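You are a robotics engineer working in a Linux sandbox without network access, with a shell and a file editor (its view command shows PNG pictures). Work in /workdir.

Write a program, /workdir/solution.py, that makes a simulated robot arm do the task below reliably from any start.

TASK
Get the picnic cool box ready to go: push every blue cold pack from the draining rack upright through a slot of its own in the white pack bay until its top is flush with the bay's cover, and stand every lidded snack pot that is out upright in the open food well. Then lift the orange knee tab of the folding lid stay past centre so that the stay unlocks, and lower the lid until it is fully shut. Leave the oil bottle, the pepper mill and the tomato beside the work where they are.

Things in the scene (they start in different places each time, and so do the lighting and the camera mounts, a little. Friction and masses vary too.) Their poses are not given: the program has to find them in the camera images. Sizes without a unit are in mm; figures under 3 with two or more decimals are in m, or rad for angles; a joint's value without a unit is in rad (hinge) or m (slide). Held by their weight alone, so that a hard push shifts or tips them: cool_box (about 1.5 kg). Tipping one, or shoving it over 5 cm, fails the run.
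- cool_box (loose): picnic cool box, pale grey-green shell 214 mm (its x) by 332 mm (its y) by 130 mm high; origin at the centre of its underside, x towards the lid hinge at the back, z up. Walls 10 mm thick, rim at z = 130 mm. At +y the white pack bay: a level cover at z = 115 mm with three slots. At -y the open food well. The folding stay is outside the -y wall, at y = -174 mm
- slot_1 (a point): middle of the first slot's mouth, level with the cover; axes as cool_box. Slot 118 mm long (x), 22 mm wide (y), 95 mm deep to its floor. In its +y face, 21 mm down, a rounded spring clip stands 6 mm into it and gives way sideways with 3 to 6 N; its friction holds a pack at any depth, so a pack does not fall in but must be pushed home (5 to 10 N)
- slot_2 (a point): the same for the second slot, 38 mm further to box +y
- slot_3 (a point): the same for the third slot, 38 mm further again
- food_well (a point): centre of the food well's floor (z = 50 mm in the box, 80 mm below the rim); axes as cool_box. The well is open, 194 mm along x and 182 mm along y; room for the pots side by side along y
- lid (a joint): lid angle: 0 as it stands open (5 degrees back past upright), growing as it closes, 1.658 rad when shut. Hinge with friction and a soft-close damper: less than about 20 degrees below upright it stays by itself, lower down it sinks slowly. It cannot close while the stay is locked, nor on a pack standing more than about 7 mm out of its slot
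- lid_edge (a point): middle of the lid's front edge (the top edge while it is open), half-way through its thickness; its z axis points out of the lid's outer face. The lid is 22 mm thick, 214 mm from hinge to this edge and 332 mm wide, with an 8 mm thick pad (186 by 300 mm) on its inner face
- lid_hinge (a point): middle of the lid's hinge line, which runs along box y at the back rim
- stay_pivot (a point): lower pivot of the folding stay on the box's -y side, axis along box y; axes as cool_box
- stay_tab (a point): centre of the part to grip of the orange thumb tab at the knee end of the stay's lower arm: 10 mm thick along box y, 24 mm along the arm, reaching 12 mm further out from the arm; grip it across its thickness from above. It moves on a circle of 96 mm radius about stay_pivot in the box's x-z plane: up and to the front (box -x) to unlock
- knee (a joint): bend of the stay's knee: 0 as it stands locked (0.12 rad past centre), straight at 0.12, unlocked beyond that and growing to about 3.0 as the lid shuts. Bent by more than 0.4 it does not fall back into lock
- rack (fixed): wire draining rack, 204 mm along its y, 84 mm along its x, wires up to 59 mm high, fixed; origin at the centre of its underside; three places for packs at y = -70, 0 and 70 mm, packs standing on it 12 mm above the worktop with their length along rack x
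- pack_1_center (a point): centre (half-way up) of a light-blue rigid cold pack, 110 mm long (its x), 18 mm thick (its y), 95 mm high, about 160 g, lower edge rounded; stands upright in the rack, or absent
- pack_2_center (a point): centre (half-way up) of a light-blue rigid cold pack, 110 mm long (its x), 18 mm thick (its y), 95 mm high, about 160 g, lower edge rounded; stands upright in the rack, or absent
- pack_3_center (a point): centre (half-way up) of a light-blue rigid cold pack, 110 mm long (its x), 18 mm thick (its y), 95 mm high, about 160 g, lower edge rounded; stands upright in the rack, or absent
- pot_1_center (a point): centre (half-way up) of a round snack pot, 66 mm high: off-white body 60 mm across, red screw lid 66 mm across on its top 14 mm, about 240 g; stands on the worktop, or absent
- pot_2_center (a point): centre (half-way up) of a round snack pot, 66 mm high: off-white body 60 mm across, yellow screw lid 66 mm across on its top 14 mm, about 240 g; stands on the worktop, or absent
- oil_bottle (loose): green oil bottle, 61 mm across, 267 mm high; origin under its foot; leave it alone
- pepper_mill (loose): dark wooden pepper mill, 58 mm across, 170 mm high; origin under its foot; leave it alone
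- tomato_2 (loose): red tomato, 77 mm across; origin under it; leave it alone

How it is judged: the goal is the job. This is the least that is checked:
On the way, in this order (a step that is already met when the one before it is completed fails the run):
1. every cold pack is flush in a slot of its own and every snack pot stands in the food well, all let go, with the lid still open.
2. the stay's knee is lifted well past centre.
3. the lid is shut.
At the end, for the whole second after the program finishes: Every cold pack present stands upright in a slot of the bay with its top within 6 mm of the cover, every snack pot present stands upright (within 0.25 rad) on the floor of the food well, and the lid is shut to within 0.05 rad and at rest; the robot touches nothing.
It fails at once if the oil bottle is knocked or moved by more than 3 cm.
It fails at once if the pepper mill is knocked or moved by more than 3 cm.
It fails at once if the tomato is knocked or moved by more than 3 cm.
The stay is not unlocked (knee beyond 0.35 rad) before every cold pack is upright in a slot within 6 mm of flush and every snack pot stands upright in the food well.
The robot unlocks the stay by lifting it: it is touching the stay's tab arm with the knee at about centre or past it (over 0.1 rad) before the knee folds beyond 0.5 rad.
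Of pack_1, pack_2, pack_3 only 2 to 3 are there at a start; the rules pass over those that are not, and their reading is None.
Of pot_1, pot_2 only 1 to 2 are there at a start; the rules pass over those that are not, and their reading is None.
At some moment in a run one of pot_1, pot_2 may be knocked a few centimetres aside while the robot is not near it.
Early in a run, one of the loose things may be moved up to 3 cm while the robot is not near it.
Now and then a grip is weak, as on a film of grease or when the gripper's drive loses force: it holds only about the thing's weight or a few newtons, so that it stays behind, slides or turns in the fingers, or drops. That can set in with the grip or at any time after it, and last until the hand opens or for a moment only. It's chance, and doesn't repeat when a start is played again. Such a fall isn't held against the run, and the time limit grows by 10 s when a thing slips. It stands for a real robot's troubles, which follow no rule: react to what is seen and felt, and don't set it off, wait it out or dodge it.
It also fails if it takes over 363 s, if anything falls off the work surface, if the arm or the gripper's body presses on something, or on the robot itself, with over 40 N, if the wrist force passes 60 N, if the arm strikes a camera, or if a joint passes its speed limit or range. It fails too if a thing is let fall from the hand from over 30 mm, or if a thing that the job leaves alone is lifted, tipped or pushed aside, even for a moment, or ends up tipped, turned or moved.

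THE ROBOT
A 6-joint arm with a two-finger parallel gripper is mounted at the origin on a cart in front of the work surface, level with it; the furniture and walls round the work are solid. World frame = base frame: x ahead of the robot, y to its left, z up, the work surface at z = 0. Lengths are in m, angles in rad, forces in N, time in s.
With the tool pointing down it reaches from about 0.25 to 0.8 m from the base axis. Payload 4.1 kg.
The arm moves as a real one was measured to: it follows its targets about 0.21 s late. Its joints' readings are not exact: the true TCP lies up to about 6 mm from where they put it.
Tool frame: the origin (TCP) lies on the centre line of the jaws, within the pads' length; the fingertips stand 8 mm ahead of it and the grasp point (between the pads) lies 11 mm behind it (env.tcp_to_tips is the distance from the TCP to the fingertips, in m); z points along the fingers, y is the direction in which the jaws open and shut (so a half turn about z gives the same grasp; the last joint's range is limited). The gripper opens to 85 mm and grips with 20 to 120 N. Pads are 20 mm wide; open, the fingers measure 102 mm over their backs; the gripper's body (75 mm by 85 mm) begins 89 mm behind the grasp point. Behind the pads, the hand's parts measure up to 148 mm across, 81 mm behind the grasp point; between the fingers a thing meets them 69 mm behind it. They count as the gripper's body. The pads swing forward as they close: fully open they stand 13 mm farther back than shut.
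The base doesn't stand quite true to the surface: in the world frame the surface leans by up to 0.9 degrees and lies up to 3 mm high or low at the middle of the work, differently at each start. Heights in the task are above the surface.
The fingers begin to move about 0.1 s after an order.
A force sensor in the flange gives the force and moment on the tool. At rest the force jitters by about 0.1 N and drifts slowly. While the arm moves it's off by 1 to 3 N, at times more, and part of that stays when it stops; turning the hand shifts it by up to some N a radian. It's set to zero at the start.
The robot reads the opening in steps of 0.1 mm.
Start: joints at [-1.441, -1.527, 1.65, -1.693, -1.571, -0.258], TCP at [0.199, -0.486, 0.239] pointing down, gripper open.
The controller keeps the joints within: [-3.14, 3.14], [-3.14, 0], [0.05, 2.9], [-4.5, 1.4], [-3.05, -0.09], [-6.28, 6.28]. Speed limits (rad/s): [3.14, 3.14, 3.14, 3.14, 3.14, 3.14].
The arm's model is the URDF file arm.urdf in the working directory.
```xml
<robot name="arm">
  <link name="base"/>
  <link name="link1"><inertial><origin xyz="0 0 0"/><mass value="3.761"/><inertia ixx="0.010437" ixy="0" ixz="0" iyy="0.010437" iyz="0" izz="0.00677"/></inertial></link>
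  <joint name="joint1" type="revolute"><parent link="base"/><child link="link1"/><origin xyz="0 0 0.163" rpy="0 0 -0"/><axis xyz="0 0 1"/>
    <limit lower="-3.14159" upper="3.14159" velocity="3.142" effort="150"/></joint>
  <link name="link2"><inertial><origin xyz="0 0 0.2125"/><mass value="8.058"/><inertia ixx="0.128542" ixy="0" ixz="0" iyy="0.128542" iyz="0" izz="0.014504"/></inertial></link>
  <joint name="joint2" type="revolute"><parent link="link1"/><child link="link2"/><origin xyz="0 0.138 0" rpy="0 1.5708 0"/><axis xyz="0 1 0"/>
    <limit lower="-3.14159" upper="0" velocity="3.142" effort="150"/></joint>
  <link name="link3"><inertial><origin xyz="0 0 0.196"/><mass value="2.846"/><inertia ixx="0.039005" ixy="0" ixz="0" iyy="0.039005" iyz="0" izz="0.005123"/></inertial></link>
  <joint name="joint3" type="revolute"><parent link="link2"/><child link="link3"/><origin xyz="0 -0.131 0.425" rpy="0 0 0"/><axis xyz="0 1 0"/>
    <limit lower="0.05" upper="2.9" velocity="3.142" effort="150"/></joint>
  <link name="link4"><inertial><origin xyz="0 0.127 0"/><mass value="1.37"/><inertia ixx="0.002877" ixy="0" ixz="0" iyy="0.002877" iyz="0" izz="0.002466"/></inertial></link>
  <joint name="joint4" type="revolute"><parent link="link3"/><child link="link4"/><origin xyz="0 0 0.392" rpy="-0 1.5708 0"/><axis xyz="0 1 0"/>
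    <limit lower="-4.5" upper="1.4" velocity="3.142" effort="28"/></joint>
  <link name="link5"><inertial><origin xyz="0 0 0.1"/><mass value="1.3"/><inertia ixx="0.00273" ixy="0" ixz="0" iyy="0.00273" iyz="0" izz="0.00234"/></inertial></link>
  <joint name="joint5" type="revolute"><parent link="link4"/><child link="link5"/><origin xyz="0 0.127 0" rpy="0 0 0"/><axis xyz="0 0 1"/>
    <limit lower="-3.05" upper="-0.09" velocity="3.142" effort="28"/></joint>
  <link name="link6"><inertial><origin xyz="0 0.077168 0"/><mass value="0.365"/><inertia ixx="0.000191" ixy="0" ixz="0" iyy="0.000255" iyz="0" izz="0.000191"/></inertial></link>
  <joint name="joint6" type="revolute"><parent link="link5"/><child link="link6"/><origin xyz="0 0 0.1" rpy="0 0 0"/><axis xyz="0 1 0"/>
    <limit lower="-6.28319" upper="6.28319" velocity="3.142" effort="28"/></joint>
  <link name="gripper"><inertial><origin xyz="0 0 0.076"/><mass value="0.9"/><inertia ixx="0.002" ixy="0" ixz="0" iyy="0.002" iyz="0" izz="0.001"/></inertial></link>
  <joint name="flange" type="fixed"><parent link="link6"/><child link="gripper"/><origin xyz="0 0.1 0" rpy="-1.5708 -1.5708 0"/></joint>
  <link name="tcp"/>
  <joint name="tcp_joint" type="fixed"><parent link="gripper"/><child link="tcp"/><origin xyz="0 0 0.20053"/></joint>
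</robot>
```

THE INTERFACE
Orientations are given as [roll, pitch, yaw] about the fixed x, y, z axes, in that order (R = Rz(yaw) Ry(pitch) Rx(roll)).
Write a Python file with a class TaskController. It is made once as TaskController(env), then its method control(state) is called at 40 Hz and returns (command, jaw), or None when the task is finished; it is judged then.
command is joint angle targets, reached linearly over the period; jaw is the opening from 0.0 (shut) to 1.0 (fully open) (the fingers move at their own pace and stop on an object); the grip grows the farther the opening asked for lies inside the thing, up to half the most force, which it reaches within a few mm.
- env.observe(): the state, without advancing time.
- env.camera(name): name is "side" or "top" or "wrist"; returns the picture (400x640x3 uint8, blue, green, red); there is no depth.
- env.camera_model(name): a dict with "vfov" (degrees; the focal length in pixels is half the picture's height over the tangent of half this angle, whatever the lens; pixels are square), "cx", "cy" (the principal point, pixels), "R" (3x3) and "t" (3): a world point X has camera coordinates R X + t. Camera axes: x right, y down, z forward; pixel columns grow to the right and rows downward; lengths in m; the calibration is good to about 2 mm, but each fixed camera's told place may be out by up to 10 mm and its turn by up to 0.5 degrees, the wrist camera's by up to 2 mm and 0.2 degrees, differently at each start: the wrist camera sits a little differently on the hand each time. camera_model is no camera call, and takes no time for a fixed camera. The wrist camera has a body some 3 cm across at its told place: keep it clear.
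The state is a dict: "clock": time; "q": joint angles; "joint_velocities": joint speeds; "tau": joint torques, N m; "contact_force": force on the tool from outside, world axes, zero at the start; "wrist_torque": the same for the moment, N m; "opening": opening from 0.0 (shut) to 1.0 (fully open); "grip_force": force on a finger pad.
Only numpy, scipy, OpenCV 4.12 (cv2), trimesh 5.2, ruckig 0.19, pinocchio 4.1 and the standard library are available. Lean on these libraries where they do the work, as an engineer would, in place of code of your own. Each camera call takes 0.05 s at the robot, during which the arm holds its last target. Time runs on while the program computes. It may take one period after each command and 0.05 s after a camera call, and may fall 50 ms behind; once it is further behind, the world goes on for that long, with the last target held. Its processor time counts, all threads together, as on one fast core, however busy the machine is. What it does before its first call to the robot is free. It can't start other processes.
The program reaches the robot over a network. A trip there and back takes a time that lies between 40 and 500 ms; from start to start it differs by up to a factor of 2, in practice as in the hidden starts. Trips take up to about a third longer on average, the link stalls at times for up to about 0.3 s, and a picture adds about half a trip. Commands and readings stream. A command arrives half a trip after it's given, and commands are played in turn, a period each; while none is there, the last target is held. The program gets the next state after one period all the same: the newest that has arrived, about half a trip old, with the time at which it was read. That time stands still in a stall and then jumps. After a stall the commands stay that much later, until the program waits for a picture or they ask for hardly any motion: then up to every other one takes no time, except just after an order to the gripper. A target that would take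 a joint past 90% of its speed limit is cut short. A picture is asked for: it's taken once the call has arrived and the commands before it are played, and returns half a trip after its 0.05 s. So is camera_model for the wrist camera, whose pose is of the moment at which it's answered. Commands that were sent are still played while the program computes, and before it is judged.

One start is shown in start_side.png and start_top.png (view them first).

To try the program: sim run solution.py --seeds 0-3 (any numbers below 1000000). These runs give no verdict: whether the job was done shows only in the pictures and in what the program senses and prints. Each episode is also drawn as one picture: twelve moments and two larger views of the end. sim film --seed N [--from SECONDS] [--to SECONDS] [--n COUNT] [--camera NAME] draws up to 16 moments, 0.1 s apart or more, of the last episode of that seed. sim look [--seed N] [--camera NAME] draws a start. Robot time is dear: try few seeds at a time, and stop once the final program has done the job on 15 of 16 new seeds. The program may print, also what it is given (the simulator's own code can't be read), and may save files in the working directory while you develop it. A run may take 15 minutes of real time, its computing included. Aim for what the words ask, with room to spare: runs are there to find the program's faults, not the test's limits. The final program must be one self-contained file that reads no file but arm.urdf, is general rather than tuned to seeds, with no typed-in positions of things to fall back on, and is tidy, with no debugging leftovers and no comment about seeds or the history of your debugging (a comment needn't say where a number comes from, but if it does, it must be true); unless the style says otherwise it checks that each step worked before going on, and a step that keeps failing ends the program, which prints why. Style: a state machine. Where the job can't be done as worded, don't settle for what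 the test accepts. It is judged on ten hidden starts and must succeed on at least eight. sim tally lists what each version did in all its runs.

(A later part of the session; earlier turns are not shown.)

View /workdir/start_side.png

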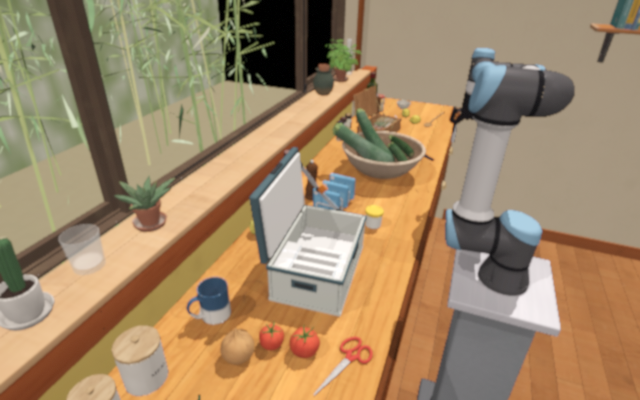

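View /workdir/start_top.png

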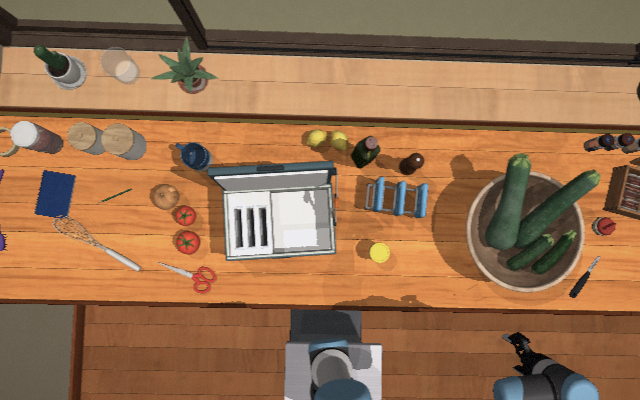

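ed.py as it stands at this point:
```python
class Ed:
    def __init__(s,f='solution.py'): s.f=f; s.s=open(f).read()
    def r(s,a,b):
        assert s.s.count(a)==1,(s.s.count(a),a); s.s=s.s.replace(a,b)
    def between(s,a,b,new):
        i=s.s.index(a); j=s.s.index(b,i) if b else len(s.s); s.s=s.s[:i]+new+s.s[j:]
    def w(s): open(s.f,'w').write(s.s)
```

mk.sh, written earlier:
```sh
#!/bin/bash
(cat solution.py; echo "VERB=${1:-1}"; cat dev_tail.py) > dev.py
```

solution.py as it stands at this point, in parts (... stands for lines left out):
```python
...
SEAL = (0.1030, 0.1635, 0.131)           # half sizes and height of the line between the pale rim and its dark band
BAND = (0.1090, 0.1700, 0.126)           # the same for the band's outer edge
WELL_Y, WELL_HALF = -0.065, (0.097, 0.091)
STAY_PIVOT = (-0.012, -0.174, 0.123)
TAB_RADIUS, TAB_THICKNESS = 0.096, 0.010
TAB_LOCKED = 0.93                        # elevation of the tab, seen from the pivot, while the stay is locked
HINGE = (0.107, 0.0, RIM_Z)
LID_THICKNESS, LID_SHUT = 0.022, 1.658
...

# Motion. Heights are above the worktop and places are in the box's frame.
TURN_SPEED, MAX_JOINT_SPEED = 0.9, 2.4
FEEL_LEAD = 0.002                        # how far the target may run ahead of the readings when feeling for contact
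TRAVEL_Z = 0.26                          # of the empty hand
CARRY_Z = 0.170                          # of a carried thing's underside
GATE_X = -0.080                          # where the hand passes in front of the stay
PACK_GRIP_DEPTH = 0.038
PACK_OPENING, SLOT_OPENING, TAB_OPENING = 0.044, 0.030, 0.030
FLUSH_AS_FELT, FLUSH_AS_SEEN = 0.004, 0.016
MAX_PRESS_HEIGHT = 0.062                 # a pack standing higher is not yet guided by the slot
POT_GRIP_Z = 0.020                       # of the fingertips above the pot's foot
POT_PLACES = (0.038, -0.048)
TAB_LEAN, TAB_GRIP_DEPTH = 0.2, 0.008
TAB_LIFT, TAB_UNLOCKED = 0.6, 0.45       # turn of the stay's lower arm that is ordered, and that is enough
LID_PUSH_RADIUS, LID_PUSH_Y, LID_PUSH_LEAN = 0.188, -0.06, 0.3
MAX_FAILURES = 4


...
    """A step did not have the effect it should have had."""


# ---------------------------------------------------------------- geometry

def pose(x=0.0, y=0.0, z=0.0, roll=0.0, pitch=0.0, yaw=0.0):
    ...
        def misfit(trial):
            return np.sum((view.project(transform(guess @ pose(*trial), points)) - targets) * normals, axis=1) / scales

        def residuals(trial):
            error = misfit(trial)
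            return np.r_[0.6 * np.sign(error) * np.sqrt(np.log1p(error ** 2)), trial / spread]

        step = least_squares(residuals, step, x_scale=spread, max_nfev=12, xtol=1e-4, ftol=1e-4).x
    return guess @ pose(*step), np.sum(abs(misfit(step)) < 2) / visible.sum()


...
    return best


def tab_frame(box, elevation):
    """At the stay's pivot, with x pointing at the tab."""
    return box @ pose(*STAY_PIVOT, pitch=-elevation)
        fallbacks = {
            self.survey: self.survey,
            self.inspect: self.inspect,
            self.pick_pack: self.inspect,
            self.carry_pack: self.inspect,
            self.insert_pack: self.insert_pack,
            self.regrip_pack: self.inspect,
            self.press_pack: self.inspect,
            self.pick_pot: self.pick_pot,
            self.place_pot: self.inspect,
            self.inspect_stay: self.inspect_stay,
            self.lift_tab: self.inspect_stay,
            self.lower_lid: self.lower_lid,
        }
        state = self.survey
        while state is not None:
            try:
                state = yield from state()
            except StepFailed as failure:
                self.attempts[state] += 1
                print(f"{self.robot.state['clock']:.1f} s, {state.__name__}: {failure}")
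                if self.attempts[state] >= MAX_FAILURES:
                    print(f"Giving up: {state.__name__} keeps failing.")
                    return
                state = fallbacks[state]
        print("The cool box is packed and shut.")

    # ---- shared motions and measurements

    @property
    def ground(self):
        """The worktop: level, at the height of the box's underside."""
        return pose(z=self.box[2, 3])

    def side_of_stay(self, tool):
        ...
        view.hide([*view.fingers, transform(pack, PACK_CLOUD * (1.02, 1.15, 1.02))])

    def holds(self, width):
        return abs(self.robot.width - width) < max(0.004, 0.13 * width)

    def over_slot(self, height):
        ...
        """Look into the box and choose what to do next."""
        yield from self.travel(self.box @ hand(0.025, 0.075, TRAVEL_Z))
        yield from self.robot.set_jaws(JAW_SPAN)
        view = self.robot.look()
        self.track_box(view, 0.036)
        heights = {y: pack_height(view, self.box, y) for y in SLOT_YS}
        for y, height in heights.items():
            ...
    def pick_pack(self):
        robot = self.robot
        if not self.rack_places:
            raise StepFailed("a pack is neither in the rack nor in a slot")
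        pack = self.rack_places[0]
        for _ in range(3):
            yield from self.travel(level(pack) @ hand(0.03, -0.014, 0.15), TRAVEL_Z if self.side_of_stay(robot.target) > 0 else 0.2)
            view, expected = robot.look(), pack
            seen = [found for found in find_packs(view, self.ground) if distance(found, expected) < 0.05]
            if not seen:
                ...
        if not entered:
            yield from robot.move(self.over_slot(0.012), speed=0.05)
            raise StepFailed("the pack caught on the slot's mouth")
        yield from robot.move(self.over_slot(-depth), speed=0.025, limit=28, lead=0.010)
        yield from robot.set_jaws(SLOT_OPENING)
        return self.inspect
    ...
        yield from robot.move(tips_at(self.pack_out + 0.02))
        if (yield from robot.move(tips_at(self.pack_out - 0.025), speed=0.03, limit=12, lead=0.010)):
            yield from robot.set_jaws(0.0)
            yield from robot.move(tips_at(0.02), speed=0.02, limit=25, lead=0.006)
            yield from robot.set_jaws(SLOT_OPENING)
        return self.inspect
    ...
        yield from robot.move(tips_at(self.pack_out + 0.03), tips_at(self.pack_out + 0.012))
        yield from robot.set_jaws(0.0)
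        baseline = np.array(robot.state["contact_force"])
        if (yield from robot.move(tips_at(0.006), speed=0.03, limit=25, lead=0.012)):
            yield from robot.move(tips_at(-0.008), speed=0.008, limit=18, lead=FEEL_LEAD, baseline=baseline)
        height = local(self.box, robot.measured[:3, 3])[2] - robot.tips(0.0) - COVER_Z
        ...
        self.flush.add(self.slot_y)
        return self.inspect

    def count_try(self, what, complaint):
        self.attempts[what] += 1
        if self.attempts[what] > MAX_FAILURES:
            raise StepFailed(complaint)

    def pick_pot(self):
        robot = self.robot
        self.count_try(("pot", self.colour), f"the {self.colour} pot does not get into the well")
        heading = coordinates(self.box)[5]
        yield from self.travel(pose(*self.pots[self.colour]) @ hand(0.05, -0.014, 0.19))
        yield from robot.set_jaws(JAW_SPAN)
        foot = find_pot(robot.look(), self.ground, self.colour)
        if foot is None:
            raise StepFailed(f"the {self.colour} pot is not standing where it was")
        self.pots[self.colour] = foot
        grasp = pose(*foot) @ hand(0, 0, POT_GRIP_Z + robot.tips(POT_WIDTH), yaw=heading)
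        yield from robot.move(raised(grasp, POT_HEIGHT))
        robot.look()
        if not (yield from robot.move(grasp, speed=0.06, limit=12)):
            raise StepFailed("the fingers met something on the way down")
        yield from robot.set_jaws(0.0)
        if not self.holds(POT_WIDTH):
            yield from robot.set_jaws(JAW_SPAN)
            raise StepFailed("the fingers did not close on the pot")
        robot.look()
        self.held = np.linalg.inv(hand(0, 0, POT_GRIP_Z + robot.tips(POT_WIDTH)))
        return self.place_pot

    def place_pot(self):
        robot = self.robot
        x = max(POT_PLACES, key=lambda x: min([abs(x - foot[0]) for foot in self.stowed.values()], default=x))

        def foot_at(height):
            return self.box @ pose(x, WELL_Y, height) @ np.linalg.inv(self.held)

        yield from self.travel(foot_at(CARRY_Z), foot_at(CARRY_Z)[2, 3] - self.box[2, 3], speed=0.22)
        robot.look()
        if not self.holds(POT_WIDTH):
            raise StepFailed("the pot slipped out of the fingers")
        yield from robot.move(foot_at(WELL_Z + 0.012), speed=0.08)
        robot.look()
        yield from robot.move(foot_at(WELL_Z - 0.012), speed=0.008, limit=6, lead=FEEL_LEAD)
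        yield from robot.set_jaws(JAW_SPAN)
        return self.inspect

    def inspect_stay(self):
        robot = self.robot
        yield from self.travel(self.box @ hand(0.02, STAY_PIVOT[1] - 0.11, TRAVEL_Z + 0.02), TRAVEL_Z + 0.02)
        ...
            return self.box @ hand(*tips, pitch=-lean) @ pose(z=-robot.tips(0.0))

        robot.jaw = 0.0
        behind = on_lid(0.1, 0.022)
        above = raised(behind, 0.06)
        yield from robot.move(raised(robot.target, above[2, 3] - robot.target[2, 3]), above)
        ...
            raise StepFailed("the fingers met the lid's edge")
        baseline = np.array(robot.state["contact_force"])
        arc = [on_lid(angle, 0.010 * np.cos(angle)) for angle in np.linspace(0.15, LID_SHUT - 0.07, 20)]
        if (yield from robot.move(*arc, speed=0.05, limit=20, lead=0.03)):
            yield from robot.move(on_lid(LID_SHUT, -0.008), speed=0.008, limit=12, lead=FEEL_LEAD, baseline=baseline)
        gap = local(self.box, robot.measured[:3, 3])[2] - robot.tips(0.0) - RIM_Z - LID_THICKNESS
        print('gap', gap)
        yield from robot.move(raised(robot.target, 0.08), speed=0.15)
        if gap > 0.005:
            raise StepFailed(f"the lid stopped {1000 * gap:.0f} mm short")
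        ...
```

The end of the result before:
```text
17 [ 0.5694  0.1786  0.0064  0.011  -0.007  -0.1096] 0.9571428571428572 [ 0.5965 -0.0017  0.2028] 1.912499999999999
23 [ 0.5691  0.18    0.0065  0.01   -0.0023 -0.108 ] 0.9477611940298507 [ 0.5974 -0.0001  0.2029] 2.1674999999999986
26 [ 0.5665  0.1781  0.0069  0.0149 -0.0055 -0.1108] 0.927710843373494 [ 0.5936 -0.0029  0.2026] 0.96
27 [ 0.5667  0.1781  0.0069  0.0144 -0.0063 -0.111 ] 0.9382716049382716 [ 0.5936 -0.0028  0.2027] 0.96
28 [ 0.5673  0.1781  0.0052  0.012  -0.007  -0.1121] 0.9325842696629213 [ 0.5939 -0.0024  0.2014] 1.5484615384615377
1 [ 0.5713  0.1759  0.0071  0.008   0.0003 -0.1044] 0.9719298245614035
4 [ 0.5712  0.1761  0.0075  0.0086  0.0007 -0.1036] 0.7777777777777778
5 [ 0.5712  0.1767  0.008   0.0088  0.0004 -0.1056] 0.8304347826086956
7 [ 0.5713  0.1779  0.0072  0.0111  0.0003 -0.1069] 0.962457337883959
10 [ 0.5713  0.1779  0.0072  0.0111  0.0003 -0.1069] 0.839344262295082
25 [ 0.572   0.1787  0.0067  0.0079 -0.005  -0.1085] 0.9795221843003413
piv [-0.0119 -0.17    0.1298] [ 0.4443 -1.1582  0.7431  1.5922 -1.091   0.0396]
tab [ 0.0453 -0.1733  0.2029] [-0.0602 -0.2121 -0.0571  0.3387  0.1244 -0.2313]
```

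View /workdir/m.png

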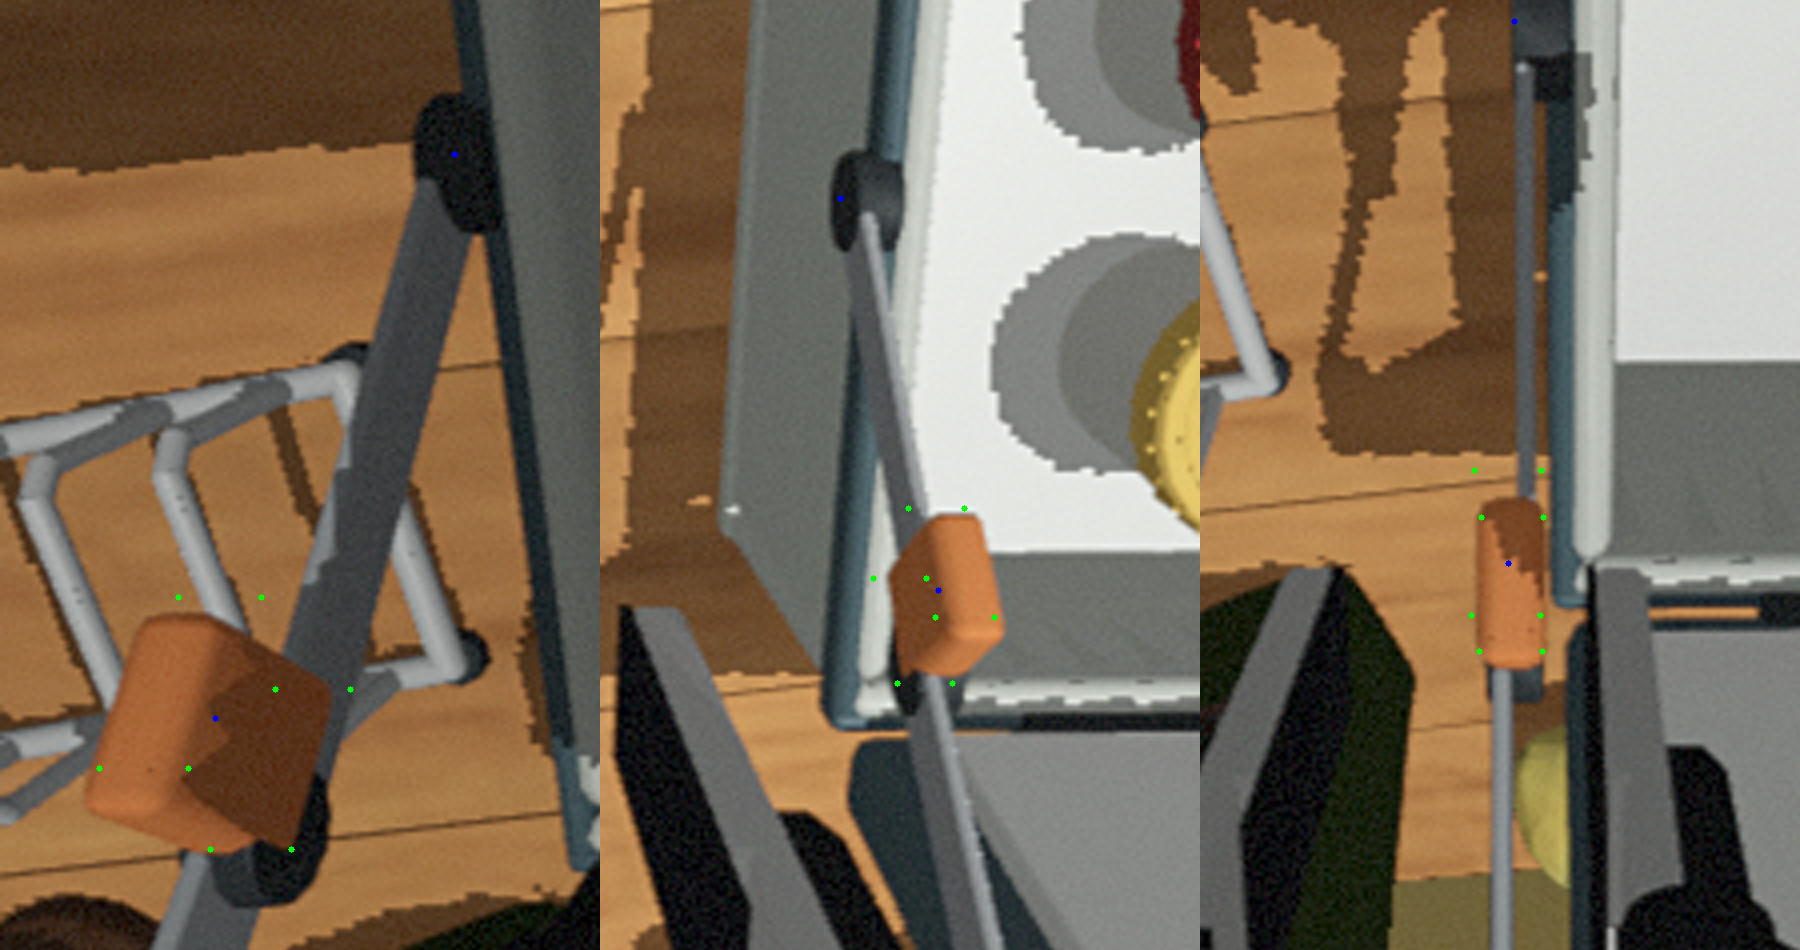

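```bash
cd /workdir; python - <<'E'
from ed import Ed
e=Ed()
e.r("(-0.012, -0.174, 0.123)","(-0.012, -0.174, RIM_Z)")
e.r("TAB_LOCKED = 0.93 ","TAB_LOCKED = 0.94 ")
e.r("GATE_X = -0.080","GATE_X = -0.070")
e.r("MAX_FAILURES = 4","MAX_TRIES = 5")
e.r("POT_PLACES = (0.038, -0.048)\n","POT_PLACES = [(x, WELL_Y + y) for y in (0.0, 0.028, -0.024) for x in (0.038, -0.050)]\n")
e.r("FEEL_LEAD = 0.002                        # how far the target may run ahead of the readings when feeling for contact\n",
"FEEL_LEAD, PUSH_LEAD = 0.002, 0.004      # how far a target may run ahead of the readings; the arm gives 1 mm to 12 N\n")
e.r('''        def residuals(trial):
            error = misfit(trial)
            return np.r_[0.6 * np.sign(error) * np.sqrt(np.log1p(error ** 2)), trial / spread]

        step = least_squares(residuals, step, x_scale=spread, max_nfev=12, xtol=1e-4, ftol=1e-4).x
''','''        def residuals(change):
            error = misfit(step + change)
            return np.r_[0.6 * np.sign(error) * np.sqrt(np.log1p(error ** 2)), (step + change) / spread]

        step = step + least_squares(residuals, np.zeros(6), x_scale=spread, max_nfev=12, ftol=1e-4).x
''')
e.r('''# ---------------------------------------------------------------- geometry''','''class GiveUp(Exception):
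    """Trying again would not help."""


# ---------------------------------------------------------------- geometry''')
e.r('''def tab_frame(''','''def free_heading(view, foot, preferred):
    """The hand's heading round a pot that leaves the most bare worktop behind the open fingers."""
    hue, saturation, _ = view.hsv
    cluttered = ((abs(hue - view.wood_hue) > 12) | (saturation < 0.42)).astype(np.float32)
    strips = corners(np.arange(-0.036, 0.037, 0.004), np.outer((-1, 1), np.arange(0.052, 0.095, 0.004)).ravel(), [0.06])
    weights = 0.1 - abs(strips[:, 1])

    def cost(yaw):
        found = view.sample(cluttered, view.project(transform(pose(*foot, yaw=yaw), strips)))
        return np.average(found, weights=weights) + 0.015 * abs(yaw)

    return min(preferred + np.arange(-11, 8) * 0.15, key=cost)


def tab_frame(''')
e.between("        state = self.survey\n","    # ---- shared",'''        state = self.survey
        try:
            while state is not None:
                try:
                    state = yield from state()
                except StepFailed as failure:
                    print(f"{self.robot.state['clock']:.1f} s, {state.__name__}: {failure}")
                    self.count_try(state, f"{state.__name__} keeps failing: {failure}")
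                    state = fallbacks[state]
            print("The cool box is packed and shut.")
        except GiveUp as reason:
            print(f"Giving up: {reason}")

    def count_try(self, what, complaint):
        self.attempts[what] += 1
        if self.attempts[what] >= MAX_TRIES:
            raise GiveUp(complaint)

''')
e.between('    def count_try(self, what, complaint):\n        self.attempts[what] += 1\n        if self.attempts[what] > MAX_F',"    def inspect_stay",'''    def pick_pot(self):
        robot = self.robot
        self.count_try(("pot", self.colour), f"the {self.colour} pot does not get into the well")
        view = robot.look_from_top()
        expected = find_pot(view, self.ground, self.colour)
        if expected is None:
            expected = self.pots[self.colour]
        heading = free_heading(view, expected, coordinates(self.box)[5])
        yield from self.travel(pose(*expected) @ hand(0.045, -0.014, 0.21))
        foot = find_pot(robot.look(), self.ground, self.colour)
        if foot is None or np.linalg.norm(foot - expected) > 0.035:
            raise StepFailed(f"the {self.colour} pot is not standing where it was")
        self.pots[self.colour] = foot
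        grasp = hand(0, 0, POT_GRIP_Z + robot.tips(POT_WIDTH), yaw=heading)
        yield from robot.move(pose(*foot) @ raised(grasp, 0.15), pose(*foot) @ raised(grasp, POT_HEIGHT))
        if not (yield from robot.move(pose(*foot) @ grasp, speed=0.05, limit=12, lead=0.015)):
            raise StepFailed("the fingers met something on the way down")
        yield from robot.set_jaws(0.0)
        if not self.holds(POT_WIDTH):
            yield from robot.set_jaws(JAW_SPAN)
            raise StepFailed("the fingers did not close on the pot")
        return self.place_pot

    def place_pot(self):
        robot = self.robot
        place = max(POT_PLACES, key=lambda at: min([0.078, *(np.linalg.norm(foot[:2] - at) for foot in self.stowed.values())]))

        def foot_at(height):
            return self.box @ hand(*place, height + POT_GRIP_Z + robot.tips(POT_WIDTH))

        yield from self.travel(foot_at(CARRY_Z), foot_at(CARRY_Z)[2, 3] - self.box[2, 3], speed=0.22)
        if not self.holds(POT_WIDTH):
            raise StepFailed("the pot slipped out of the fingers")
        # The pot may have slid down the pads, so the floor is felt for from well above it.
        yield from robot.move(foot_at(WELL_Z + POT_HEIGHT - POT_GRIP_Z), speed=0.1)
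        yield from robot.move(foot_at(WELL_Z - 0.012), speed=0.012, limit=7, lead=0.003)
        yield from robot.set_jaws(JAW_SPAN)
        return self.inspect

''')
e.r("self.pick_pot: self.pick_pot,","self.pick_pot: self.inspect,")
e.r("self.pick_pack: self.inspect,\n            self.carry_pack: self.inspect,","self.pick_pack: self.pick_pack,\n            self.carry_pack: self.pick_pack,")
e.r('''            raise StepFailed("a pack is neither in the rack nor in a slot")''','''            raise GiveUp("a pack is neither in the rack nor in a slot")''')
e.r("speed=0.025, limit=28, lead=0.010","speed=0.02, limit=28, lead=PUSH_LEAD")
e.r("speed=0.03, limit=25, lead=0.012","speed=0.02, limit=25, lead=PUSH_LEAD")
e.r("speed=0.02, limit=25, lead=0.006","speed=0.02, limit=25, lead=PUSH_LEAD")
e.r('''        return abs(self.robot.width - width) < max(0.004, 0.13 * width)''','''        """The fingers give a few mm as they grip."""
        return -0.007 < self.robot.width - width < 0.003''')
e.r("behind = on_lid(0.1, 0.022)","behind = on_lid(0.03, 0.022)")
e.r("speed=0.05, limit=20, lead=0.03","speed=0.05, limit=12, lead=0.025")
e.r("        print('gap', gap)\n","")
e.s=e.s.replace("        robot.look()\n","        robot.look()  #DBG\n")
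e.w()
E
./mk.sh; time sim run dev.py --seeds 1,2,11
```

```text
seed 1: ran (177.94 s, 1.75 s of it while the program computed)
  peaks (forces smoothed over 0.04 s; joint_speed as a share of its limit): {'wrist_N': 21.47, 'joint_speed': 0.49}
  printed:
    0.1 survey 
       #0 survey box_edges [555.7 224.6  -0.2] [0.    0.    0.108] q=0.93
        find_pot red [ 0.4578 -0.2776 -0.0002]
        find_pot yellow None
    0.3 inspect 
       #1 inspect box_edges [567.7 208.9   3.6] [-0.     0.006  0.119] q=0.99
    5.6 pick_pack 
       #2 pick_pack pack_edges [ 615.2 -145.6   58.5] [-0.005  0.003 -0.02 ] q=0.95
       #3 pick_pack pack_edges [ 615.1 -145.2   56.9] [-0.001 -0.001 -0.016] q=0.88
        move 12.2-13.9 lim 12 ok=True peak [0.7 1.5 0.6] at box [   4.4 -357.2   70.7] w=44.0
    14.7 carry_pack 
       #4 carry_pack pack_edges [ -0.2  -1.  -14.8] [0.001 0.011 0.002] q=0.97
    19.8 insert_pack 
       #5 insert_pack pack_edges [ -0.2  -1.  -15.2] [0.001 0.009 0.003] q=0.94
       #5 insert_pack box_edges [568.  209.5   4.1] [-0.     0.007  0.118] q=0.95
       #6 insert_pack pack_edges [ -0.4  -0.9 -14.1] [0.001 0.009 0.004] q=0.97
       #6 insert_pack box_edges [567.4 209.2   3.8] [-0.003  0.009  0.117] q=0.92
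        move 22.7-25.3 lim 10 ok=True peak [ 1.2 -0.1 -0.5] at box [ -9.8 127.9 168.5] w=16.3
        move 25.3-30.8 lim 28 ok=True peak [ 0.1 -4.5  2.8] at box [ -9.7 127.5 129.7] w=16.3
    31.2 inspect 
       #7 inspect box_edges [567.3 209.5   2.8] [-0.001  0.008  0.118] q=0.89
    33.6 press_pack (0.127, np.float64(0.03))
        move 35.6-39.6 lim 25 ok=True peak [ 1.9  0.5 -0. ] at box [-10.  127.  129.2] w=-0.0
        move 39.6-42.3 lim 18 ok=False peak [-5.5 -1.7 19.6] at box [ -9.6 127.1 122.6] w=-0.0
    42.3 inspect 
       #8 inspect box_edges [567.3 210.    2.9] [0.004 0.008 0.116] q=0.96
    45.0 pick_pack 
       #9 pick_pack pack_edges [ 616.8 -216.    58.6] [-0.004  0.002 -0.017] q=0.84
       #10 pick_pack pack_edges [ 616.4 -215.4   57.5] [-0.    -0.001 -0.017] q=0.91
        move 51.7-53.4 lim 12 ok=True peak [ 0.9 -0.2  0.9] at box [  -1.  -428.    73.5] w=44.0
    54.2 carry_pack 
       #11 carry_pack pack_edges [ -0.6  -0.4 -12.3] [0.003 0.006 0.002] q=0.96
    59.5 insert_pack 
       #12 insert_pack pack_edges [ -0.8  -0.2 -11.7] [0.003 0.003 0.003] q=0.93
       #12 insert_pack box_edges [567.3 210.6   3.5] [0.003 0.007 0.116] q=0.96
       #13 insert_pack pack_edges [ -0.9  -0.2 -11. ] [0.004 0.004 0.004] q=0.95
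       #13 insert_pack box_edges [567.1 210.3   3.6] [-0.     0.007  0.115] q=0.93
        move 62.5-65.1 lim 10 ok=True peak [-0.3 -0.9  1.3] at box [ -9.3  89.2 165.4] w=15.7
        move 65.1-70.2 lim 28 ok=True peak [-0.5 -4.   3.4] at box [ -9.2  88.8 129.7] w=15.7
    70.6 inspect 
       #14 inspect box_edges [567.4 210.9   2.9] [0.003 0.007 0.113] q=0.87
    73.0 press_pack (0.089, np.float64(0.042))
        move 75.0-80.2 lim 25 ok=True peak [ 0.3 -0.9 -0.9] at box [-10.   89.  129.2] w=0.0
        move 80.2-83.0 lim 18 ok=False peak [-6.6 -3.  20. ] at box [ -9.7  88.9 122.1] w=0.0
    83.0 inspect 
       #15 inspect box_edges [567.1 210.7   2.9] [0.002 0.009 0.114] q=0.97
    85.7 pick_pack 
       #16 pick_pack pack_edges [ 614.7 -286.3   58. ] [-0.005  0.002 -0.015] q=0.86
       #17 pick_pack pack_edges [ 614.4 -285.5   57.2] [ 0.     0.001 -0.016] q=0.87
        move 92.6-94.3 lim 12 ok=True peak [-0.5  0.3  1.3] at box [ -10.4 -498.2   72.7] w=44.0
    95.4 carry_pack 
       #18 carry_pack pack_edges [ -0.2  -1.  -16.8] [-0.     0.008  0.003] q=0.83
    100.7 insert_pack 
       #19 insert_pack pack_edges [ -0.3  -0.7 -15.8] [0.    0.013 0.007] q=0.90
       #19 insert_pack box_edges [567.  211.3   2.9] [0.003 0.004 0.114] q=0.94
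       #20 insert_pack pack_edges [ -0.3  -0.7 -16. ] [0.    0.011 0.009] q=0.92
       #20 insert_pack box_edges [567.3 212.    1.9] [0.007 0.    0.114] q=0.95
        move 103.7-106.3 lim 10 ok=True peak [0.1 1.  0.1] at box [ -9.9  51.7 170.4] w=15.4
        move 106.3-112.0 lim 28 ok=True peak [ 0.9 -4.6  3.8] at box [ -9.8  51.3 129.6] w=15.4
    112.3 inspect 
       #21 inspect box_edges [568.  212.2   2.5] [ 0.004 -0.001  0.111] q=0.86
    114.8 press_pack (0.051, np.float64(0.048))
        move 116.7-122.6 lim 25 ok=True peak [ 0.6 -0.7  2.1] at box [-10.   51.  129.2] w=0.0
        move 122.6-125.2 lim 18 ok=False peak [-5.9 -3.  20.9] at box [ -9.5  50.9 122.6] w=0.0
    125.2 inspect 
       #22 inspect box_edges [567.9 212.4   3. ] [0.007 0.    0.111] q=0.97
        find_pot red None
    127.9 pick_pot 
        find_pot red [ 0.4303 -0.3121  0.003 ]
        find_pot red [ 0.4383 -0.3346  0.003 ]
        move 133.9-136.3 lim 12 ok=True peak [ 0.4 -0.3 -1.4] at box [-189.3 -529.2   24.8] w=84.9
    137.1 place_pot 
        move 137.1-141.6 lim None ok=True peak [  0.1  -1.2 -12.1] at box [ 37.8 -65.  190.9] w=63.5
        move 143.4-150.2 lim 7 ok=False peak [-5.1 -0.1 23. ] at box [ 38.2 -65.   70. ] w=63.5
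    150.6 inspect 
       #25 inspect box_edges [567.6 211.9   2.8] [0.004 0.003 0.111] q=0.97
        find_pot red [0.615  0.1503 0.0524]
    152.9 inspect_stay 
       #26 inspect_stay box_edges [562.6 209.4   3.2] [0.003 0.001 0.107] q=0.93
        find_tab  0.9249999999999998
    156.0 lift_tab 
        move 158.0-160.1 lim 12 ok=True peak [0.8 0.4 1.5] at box [  45.8 -174.   206.7] w=30.1
        move 160.9-166.0 lim 35 ok=True peak [ -0.7  -1.7 -14.4] at box [  -9.4 -173.9  224.7] w=5.1
    168.3 inspect_stay 
       #30 inspect_stay box_edges [563.2 207.3   3.5] [0.004 0.003 0.115] q=0.93
        find_tab  None
    171.8 s, inspect_stay: the orange tab cannot be seen
    171.8 inspect_stay 
       #31 inspect_stay box_edges [563.2 207.2   3.8] [0.004 0.004 0.115] q=0.94
        find_tab  None
    173.2 s, inspect_stay: the orange tab cannot be seen
    173.2 inspect_stay 
       #32 inspect_stay box_edges [563.4 207.1   4.3] [0.004 0.005 0.115] q=0.94
        find_tab  None
    174.3 s, inspect_stay: the orange tab cannot be seen
    174.3 inspect_stay 
       #33 inspect_stay box_edges [563.5 206.9   4.6] [0.004 0.004 0.115] q=0.94
        find_tab  None
    175.5 s, inspect_stay: the orange tab cannot be seen
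    175.5 inspect_stay 
       #34 inspect_stay box_edges [563.6 206.7   4.9] [0.004 0.005 0.114] q=0.94
        find_tab  None
    176.3 s, inspect_stay: the orange tab cannot be seen
    Giving up: inspect_stay keeps failing: the orange tab cannot be seen
    saved d/r_71809.pkl
seed 2: ran (167.02 s, 1.81 s of it while the program computed)
  peaks (forces smoothed over 0.04 s; joint_speed as a share of its limit): {'wrist_N': 24.91, 'joint_speed': 0.46}
  printed:
    0.2 survey 
       #0 survey box_edges [559.6 182.6   3. ] [ 0.     0.    -0.098] q=0.97
        find_pot red [ 0.4629 -0.3244  0.003 ]
        find_pot yellow [ 0.4482 -0.1472  0.003 ]
    0.4 inspect 
       #1 inspect box_edges [558.  178.2   2.7] [ 0.011  0.001 -0.088] q=0.99
    5.9 pick_pack 
       #2 pick_pack pack_edges [ 621.  -195.7   55.7] [ 0.012 -0.003 -0.128] q=0.93
        move 11.4-13.1 lim 12 ok=True peak [ 0.2  0.7 -1.2] at box [  95.6 -366.4   74.4] w=44.0
    13.8 carry_pack 
       #3 carry_pack pack_edges [  0.2   1.4 -15.5] [0.003 0.002 0.006] q=0.98
    19.2 insert_pack 
       #4 insert_pack pack_edges [  0.5   1.2 -17.6] [ 0.002 -0.004  0.007] q=0.97
       #4 insert_pack box_edges [558.  178.3   3.6] [ 0.008 -0.    -0.089] q=0.95
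       #5 insert_pack pack_edges [  0.7   1.1 -17.8] [0.003 0.004 0.009] q=0.94
       #5 insert_pack box_edges [558.2 178.1   3.9] [ 0.006 -0.003 -0.089] q=0.93
        move 22.0-24.5 lim 10 ok=True peak [-0.4  1.1  0.8] at box [-10.8  87.9 172.2] w=15.7
        move 24.5-30.3 lim 28 ok=True peak [-1.  -3.5  2.7] at box [-10.7  87.7 129.7] w=15.6
    30.6 inspect 
       #6 inspect box_edges [558.4 180.    2.4] [ 0.013 -0.002 -0.092] q=0.90
    33.2 press_pack (0.089, np.float64(0.038))
        move 35.0-39.7 lim 25 ok=True peak [0.9 0.1 1.7] at box [-10.   89.  129.2] w=0.0
        move 39.7-42.2 lim 18 ok=False peak [-6.4 -2.4 20.3] at box [ -9.6  89.  122.9] w=0.0
    42.2 inspect 
       #7 inspect box_edges [558.7 180.2   2.6] [ 0.015 -0.005 -0.092] q=0.99
    44.8 pick_pack 
       #8 pick_pack pack_edges [ 613.  -265.4   55.4] [ 0.01  -0.004 -0.122] q=0.90
        move 50.3-52.0 lim 12 ok=True peak [-0.5  0.5 -1. ] at box [  95.2 -437.9   76.3] w=44.0
    52.8 carry_pack 
       #9 carry_pack pack_edges [  0.6   1.4 -15.8] [ 0.002 -0.001  0.005] q=0.97
    58.1 insert_pack 
       #10 insert_pack pack_edges [  0.8   1.3 -16.6] [ 0.003 -0.     0.007] q=0.98
       #10 insert_pack box_edges [558.2 180.5   2.2] [ 0.014 -0.005 -0.093] q=0.95
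       #11 insert_pack pack_edges [  0.9   1.2 -18. ] [0.003 0.005 0.009] q=0.99
       #11 insert_pack box_edges [558.9 180.9   1.7] [ 0.018 -0.011 -0.093] q=0.97
        move 61.0-63.5 lim 10 ok=True peak [ 1.1 -0.1  0.7] at box [-11.1  49.9 172.4] w=15.6
        move 63.5-69.1 lim 28 ok=True peak [-1.3 -3.6  3.2] at box [-11.   49.6 129.6] w=15.6
    69.4 inspect 
       #12 inspect box_edges [559.4 181.9   2. ] [ 0.014 -0.011 -0.098] q=0.90
    71.8 press_pack (0.051, np.float64(0.056))
        move 73.6-79.9 lim 25 ok=True peak [ 1.4 -0.7  0.1] at box [-10.   51.  129.1] w=0.0
        move 79.9-82.2 lim 18 ok=False peak [-6.6 -2.9 21.3] at box [ -9.5  51.  123.4] w=0.0
    82.2 inspect 
       #13 inspect box_edges [559.7 181.9   2.3] [ 0.016 -0.013 -0.098] q=0.99
        find_pot red None
        find_pot yellow None
    84.9 pick_pot 
        find_pot yellow [ 0.4218 -0.1126  0.0023]
        find_pot yellow [ 0.4163 -0.1202  0.0023]
        move 90.1-92.5 lim 12 ok=True peak [-0.1 -0.1 -1.2] at box [-113.  -314.3   27.6] w=84.9
    93.2 place_pot 
        move 93.2-96.7 lim None ok=True peak [  1.1  -1.1 -16.6] at box [ 37.8 -65.  190.8] w=63.1
        move 98.5-104.2 lim 7 ok=False peak [-4.   0.1 23.7] at box [ 38.4 -65.   76.2] w=63.1
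    104.5 inspect 
       #16 inspect box_edges [559.3 181.5   2.1] [ 0.014 -0.01  -0.097] q=0.99
        find_pot red None
        find_pot yellow [0.5938 0.1138 0.0517]
    106.9 pick_pot 
        find_pot red [ 0.4628 -0.3246  0.0021]
        find_pot red [ 0.4568 -0.3323  0.0021]
        move 112.7-115.0 lim 12 ok=True peak [-0.3  0.9  0.8] at box [ -52.1 -521.    28.9] w=84.9
    115.8 place_pot 
        move 115.8-119.9 lim None ok=True peak [  0.2  -0.5 -13.1] at box [-50.2 -65.1 190.9] w=63.1
        move 121.7-127.1 lim 7 ok=False peak [-4.4  0.3 27. ] at box [-49.6 -65.   78.3] w=63.1
    127.5 inspect 
       #19 inspect box_edges [559.7 181.8   2.3] [ 0.016 -0.013 -0.098] q=0.99
        find_pot red [0.5057 0.1208 0.0506]
        find_pot yellow [0.5938 0.1141 0.0518]
    130.0 inspect_stay 
       #20 inspect_stay box_edges [554.6 180.6   2.5] [ 0.017 -0.012 -0.1  ] q=0.90
        find_tab  0.9249999999999998
    133.0 lift_tab 
        move 134.9-136.8 lim 12 ok=True peak [-0.8 -0.7  1.2] at box [  45.8 -174.   206.7] w=30.1
        move 137.6-142.8 lim 35 ok=True peak [ 0.3  2.6 -6.3] at box [  -9.2 -173.9  225.4] w=5.2
    145.0 inspect_stay 
       #24 inspect_stay box_edges [554.7 180.5   2.7] [ 0.017 -0.01  -0.095] q=0.95
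        find_tab  1.5549999999999993
    148.5 lower_lid 
        move 151.4-153.5 lim 12 ok=True peak [1.4 1.6 0.3] at box [159.3 -60.  323. ] w=0.0
        move 153.5-160.6 lim 12 ok=True peak [ 2.8  0.4 -1.4] at box [-79.  -60.  173.1] w=0.0
        move 160.6-164.0 lim 12 ok=False peak [-10.9  -0.8  24.4] at box [-80.  -60.  160.7] w=0.0
    The cool box is packed and shut.
    saved d/r_71809.pkl
seed 11: ran (215.42 s, 1.77 s of it while the program computed)
  peaks (forces smoothed over 0.04 s; joint_speed as a share of its limit): {'wrist_N': 23.75, 'joint_speed': 0.47}
  printed:
    0.1 survey 
       #0 survey box_edges [534.7 189.2  -1.6] [-0.    -0.    -0.112] q=0.97
        find_pot red [ 0.4385 -0.112  -0.0016]
        find_pot yellow [ 0.4318 -0.3264 -0.0016]
    0.3 inspect 
       #1 inspect box_edges [554.1 189.6  -2. ] [-0.    -0.006 -0.103] q=0.96
    5.9 pick_pack 
       #2 pick_pack pack_edges [ 612.5 -112.3   53.3] [-0.01   0.002 -0.104] q=0.91
       #3 pick_pack pack_edges [ 611.  -111.9   55.2] [ 0.    -0.002 -0.101] q=0.95
        move 12.5-14.3 lim 12 ok=True peak [-1.4 -0.2 -0.1] at box [  88.1 -294.    74. ] w=44.0
    15.0 carry_pack 
       #4 carry_pack pack_edges [  0.9   0.9 -16.4] [-0.    -0.001  0.003] q=0.96
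    20.5 insert_pack 
       #5 insert_pack pack_edges [  1.    1.  -15.7] [0.001 0.003 0.006] q=0.91
       #5 insert_pack box_edges [554.5 189.7  -1.7] [-0.001 -0.005 -0.104] q=0.92
       #6 insert_pack pack_edges [  1.   1. -17.] [0.001 0.002 0.007] q=0.93
       #6 insert_pack box_edges [554.7 189.6  -1.5] [-0.001 -0.008 -0.104] q=0.85
        move 23.4-26.0 lim 10 ok=True peak [ 0.6 -0.1  1.2] at box [-11.1 126.  171.4] w=15.8
        move 26.0-31.7 lim 28 ok=True peak [-0.8 -3.5  3. ] at box [-11.  125.7 129.7] w=15.8
    32.0 inspect 
       #7 inspect box_edges [554.6 190.6  -2.6] [-0.003 -0.009 -0.106] q=0.87
    34.5 press_pack (0.127, np.float64(0.032))
        move 36.4-40.7 lim 25 ok=True peak [0.1 0.7 1. ] at box [ -9.9 126.9 129.2] w=0.0
        move 40.7-43.1 lim 18 ok=False peak [-6.4 -1.3 19.7] at box [ -9.7 127.1 123.9] w=0.0
    43.1 inspect 
       #8 inspect box_edges [554.9 191.1  -2.3] [-0.    -0.011 -0.108] q=0.94
    45.7 pick_pack 
       #9 pick_pack pack_edges [ 609.6 -182.5   55.9] [-0.006 -0.002 -0.097] q=0.88
       #10 pick_pack pack_edges [ 608.8 -182.2   56.2] [-0.001 -0.003 -0.099] q=0.93
        move 52.6-54.5 lim 12 ok=True peak [-2.  -0.5  1.5] at box [  94.4 -365.3   74.6] w=44.0
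    55.3 carry_pack 
       #11 carry_pack pack_edges [  1.    0.9 -16.7] [ 0.    -0.002  0.004] q=0.94
    60.5 insert_pack 
       #12 insert_pack pack_edges [  1.1   1.  -16. ] [0.002 0.002 0.006] q=0.91
       #12 insert_pack box_edges [555.  191.4  -1.2] [-0.    -0.012 -0.108] q=0.96
       #13 insert_pack pack_edges [  1.    1.  -17.2] [0.001 0.    0.007] q=0.98
       #13 insert_pack box_edges [555.1 191.2  -1.1] [-0.002 -0.014 -0.108] q=0.89
        move 63.4-66.2 lim 10 ok=True peak [ 0.1 -1.4  0.3] at box [-11.1  88.  171.6] w=15.7
        move 66.2-71.9 lim 28 ok=True peak [ 0.3 -3.9  2.9] at box [-11.   87.6 129.7] w=15.7
    72.2 inspect 
       #14 inspect box_edges [555.8 192.6  -2.7] [ 0.001 -0.018 -0.112] q=0.88
    74.6 press_pack (0.089, np.float64(0.04))
        move 76.5-81.7 lim 25 ok=True peak [-0.5 -1.4  1.5] at box [-10.   88.9 129.2] w=0.0
        move 81.7-84.1 lim 18 ok=False peak [-6.5 -2.7 19.6] at box [ -9.5  88.9 123.9] w=0.0
    84.1 inspect 
       #15 inspect box_edges [555.8 192.8  -2.1] [ 0.004 -0.017 -0.111] q=0.98
    86.7 pick_pack 
       #16 pick_pack pack_edges [ 608.1 -253.2   56.4] [-0.007 -0.003 -0.095] q=0.86
       #17 pick_pack pack_edges [ 607.6 -252.7   56.1] [-0.001 -0.004 -0.096] q=0.96
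        move 93.7-95.4 lim 12 ok=True peak [0.4 0.2 1.3] at box [ 102.2 -436.7   75.5] w=44.0
    96.2 carry_pack 
       #18 carry_pack pack_edges [  0.5   1.  -15.8] [ 0.    -0.004  0.003] q=0.95
    101.6 insert_pack 
       #19 insert_pack pack_edges [  0.7   1.1 -15.7] [ 0.001 -0.001  0.004] q=0.98
       #19 insert_pack box_edges [555.3 192.9  -2.2] [ 0.    -0.018 -0.112] q=0.95
       #20 insert_pack pack_edges [  0.8   1.  -16.8] [0.    0.001 0.006] q=0.93
       #20 insert_pack box_edges [555.8 193.3  -2.7] [ 0.004 -0.023 -0.112] q=0.95
        move 104.6-107.2 lim 10 ok=True peak [-0.9  0.  -0.1] at box [-10.9  50.  171.2] w=15.8
        move 107.2-113.1 lim 28 ok=True peak [-1.3 -4.2  4.2] at box [-10.8  49.5 129.7] w=15.8
    113.5 inspect 
       #21 inspect box_edges [556.2 194.4  -2.8] [ 0.001 -0.022 -0.116] q=0.89
    115.9 press_pack (0.051, np.float64(0.056))
        move 117.7-124.4 lim 25 ok=True peak [-0.6 -0.5  1.9] at box [ -9.9  50.9 129.2] w=0.0
        move 124.4-126.8 lim 18 ok=False peak [-6.3 -2.  20.6] at box [ -9.4  50.9 124.1] w=0.0
    126.8 inspect 
       #22 inspect box_edges [556.5 194.6  -2.5] [ 0.004 -0.023 -0.116] q=0.99
        find_pot red None
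        find_pot yellow None
    129.4 pick_pot 
        find_pot red [ 0.438  -0.1122 -0.0025]
        find_pot red [ 0.4549 -0.1134 -0.0025]
        move 134.7-137.2 lim 12 ok=True peak [ 1.4 -0.6 -0.7] at box [ -64.7 -317.7   23.8] w=84.9
    137.9 place_pot 
        move 137.9-141.3 lim None ok=True peak [  0.8  -0.9 -16.2] at box [ 37.8 -65.  190.8] w=63.5
        move 143.1-149.9 lim 7 ok=False peak [-5.7 -2.  24.4] at box [ 38.4 -65.1  71.5] w=63.5
    150.3 inspect 
       #25 inspect box_edges [556.4 194.2  -2.8] [ 0.001 -0.023 -0.116] q=0.99
        find_pot red [0.5891 0.1264 0.0481]
        find_pot yellow None
    152.6 pick_pot 
        find_pot yellow [ 0.483  -0.3132 -0.0028]
        find_pot yellow [ 0.4981 -0.3155 -0.0028]
        move 159.2-161.7 lim 12 ok=True peak [0.1 1.6 0.1] at box [   1.6 -513.    21.6] w=84.9
    162.4 place_pot 
        move 168.4-174.9 lim 7 ok=False peak [-5.1 -2.4 26.8] at box [-49.6 -64.9  71. ] w=63.6
    175.3 inspect 
       #28 inspect box_edges [556.5 194.5  -2.6] [ 0.004 -0.024 -0.117] q=0.98
        find_pot red [0.5891 0.1267 0.0481]
        find_pot yellow [0.5004 0.1349 0.046 ]
    177.7 inspect_stay 
       #29 inspect_stay box_edges [551.  193.8  -2.3] [ 0.005 -0.023 -0.119] q=0.92
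        find_tab  0.9099999999999998
    180.8 lift_tab 
        move 182.8-184.8 lim 12 ok=True peak [ 0.3 -0.6  1. ] at box [  46.9 -174.   205.9] w=30.1
        move 185.6-190.8 lim 35 ok=True peak [-2.8  4.8 -5.8] at box [  -9.2 -174.   225.5] w=5.4
    193.2 inspect_stay 
       #33 inspect_stay box_edges [550.9 194.   -1.8] [ 0.005 -0.021 -0.116] q=0.95
        find_tab  1.5624999999999991
    196.7 lower_lid 
        move 199.4-201.5 lim 12 ok=True peak [ 0.3 -0.7  1.1] at box [159.3 -60.  322.9] w=0.0
        move 201.5-208.7 lim 12 ok=True peak [ 1.5 -0.2 -2. ] at box [-79. -60. 173.] w=0.0
        move 208.7-212.3 lim 12 ok=False peak [-6.6 -0.7 19. ] at box [-80.  -60.  161.8] w=0.0
    The cool box is packed and shut.
    saved d/r_71809.pkl
seed 1 drawn, picture: /workdir/pics/film_7_1.png
seed 2 drawn, picture: /workdir/pics/film_7_2.png
seed 11 drawn, picture: /workdir/pics/film_7_11.png
3 run

real	5m32.089s
user	0m0.027s
sys	0m0.012s
```

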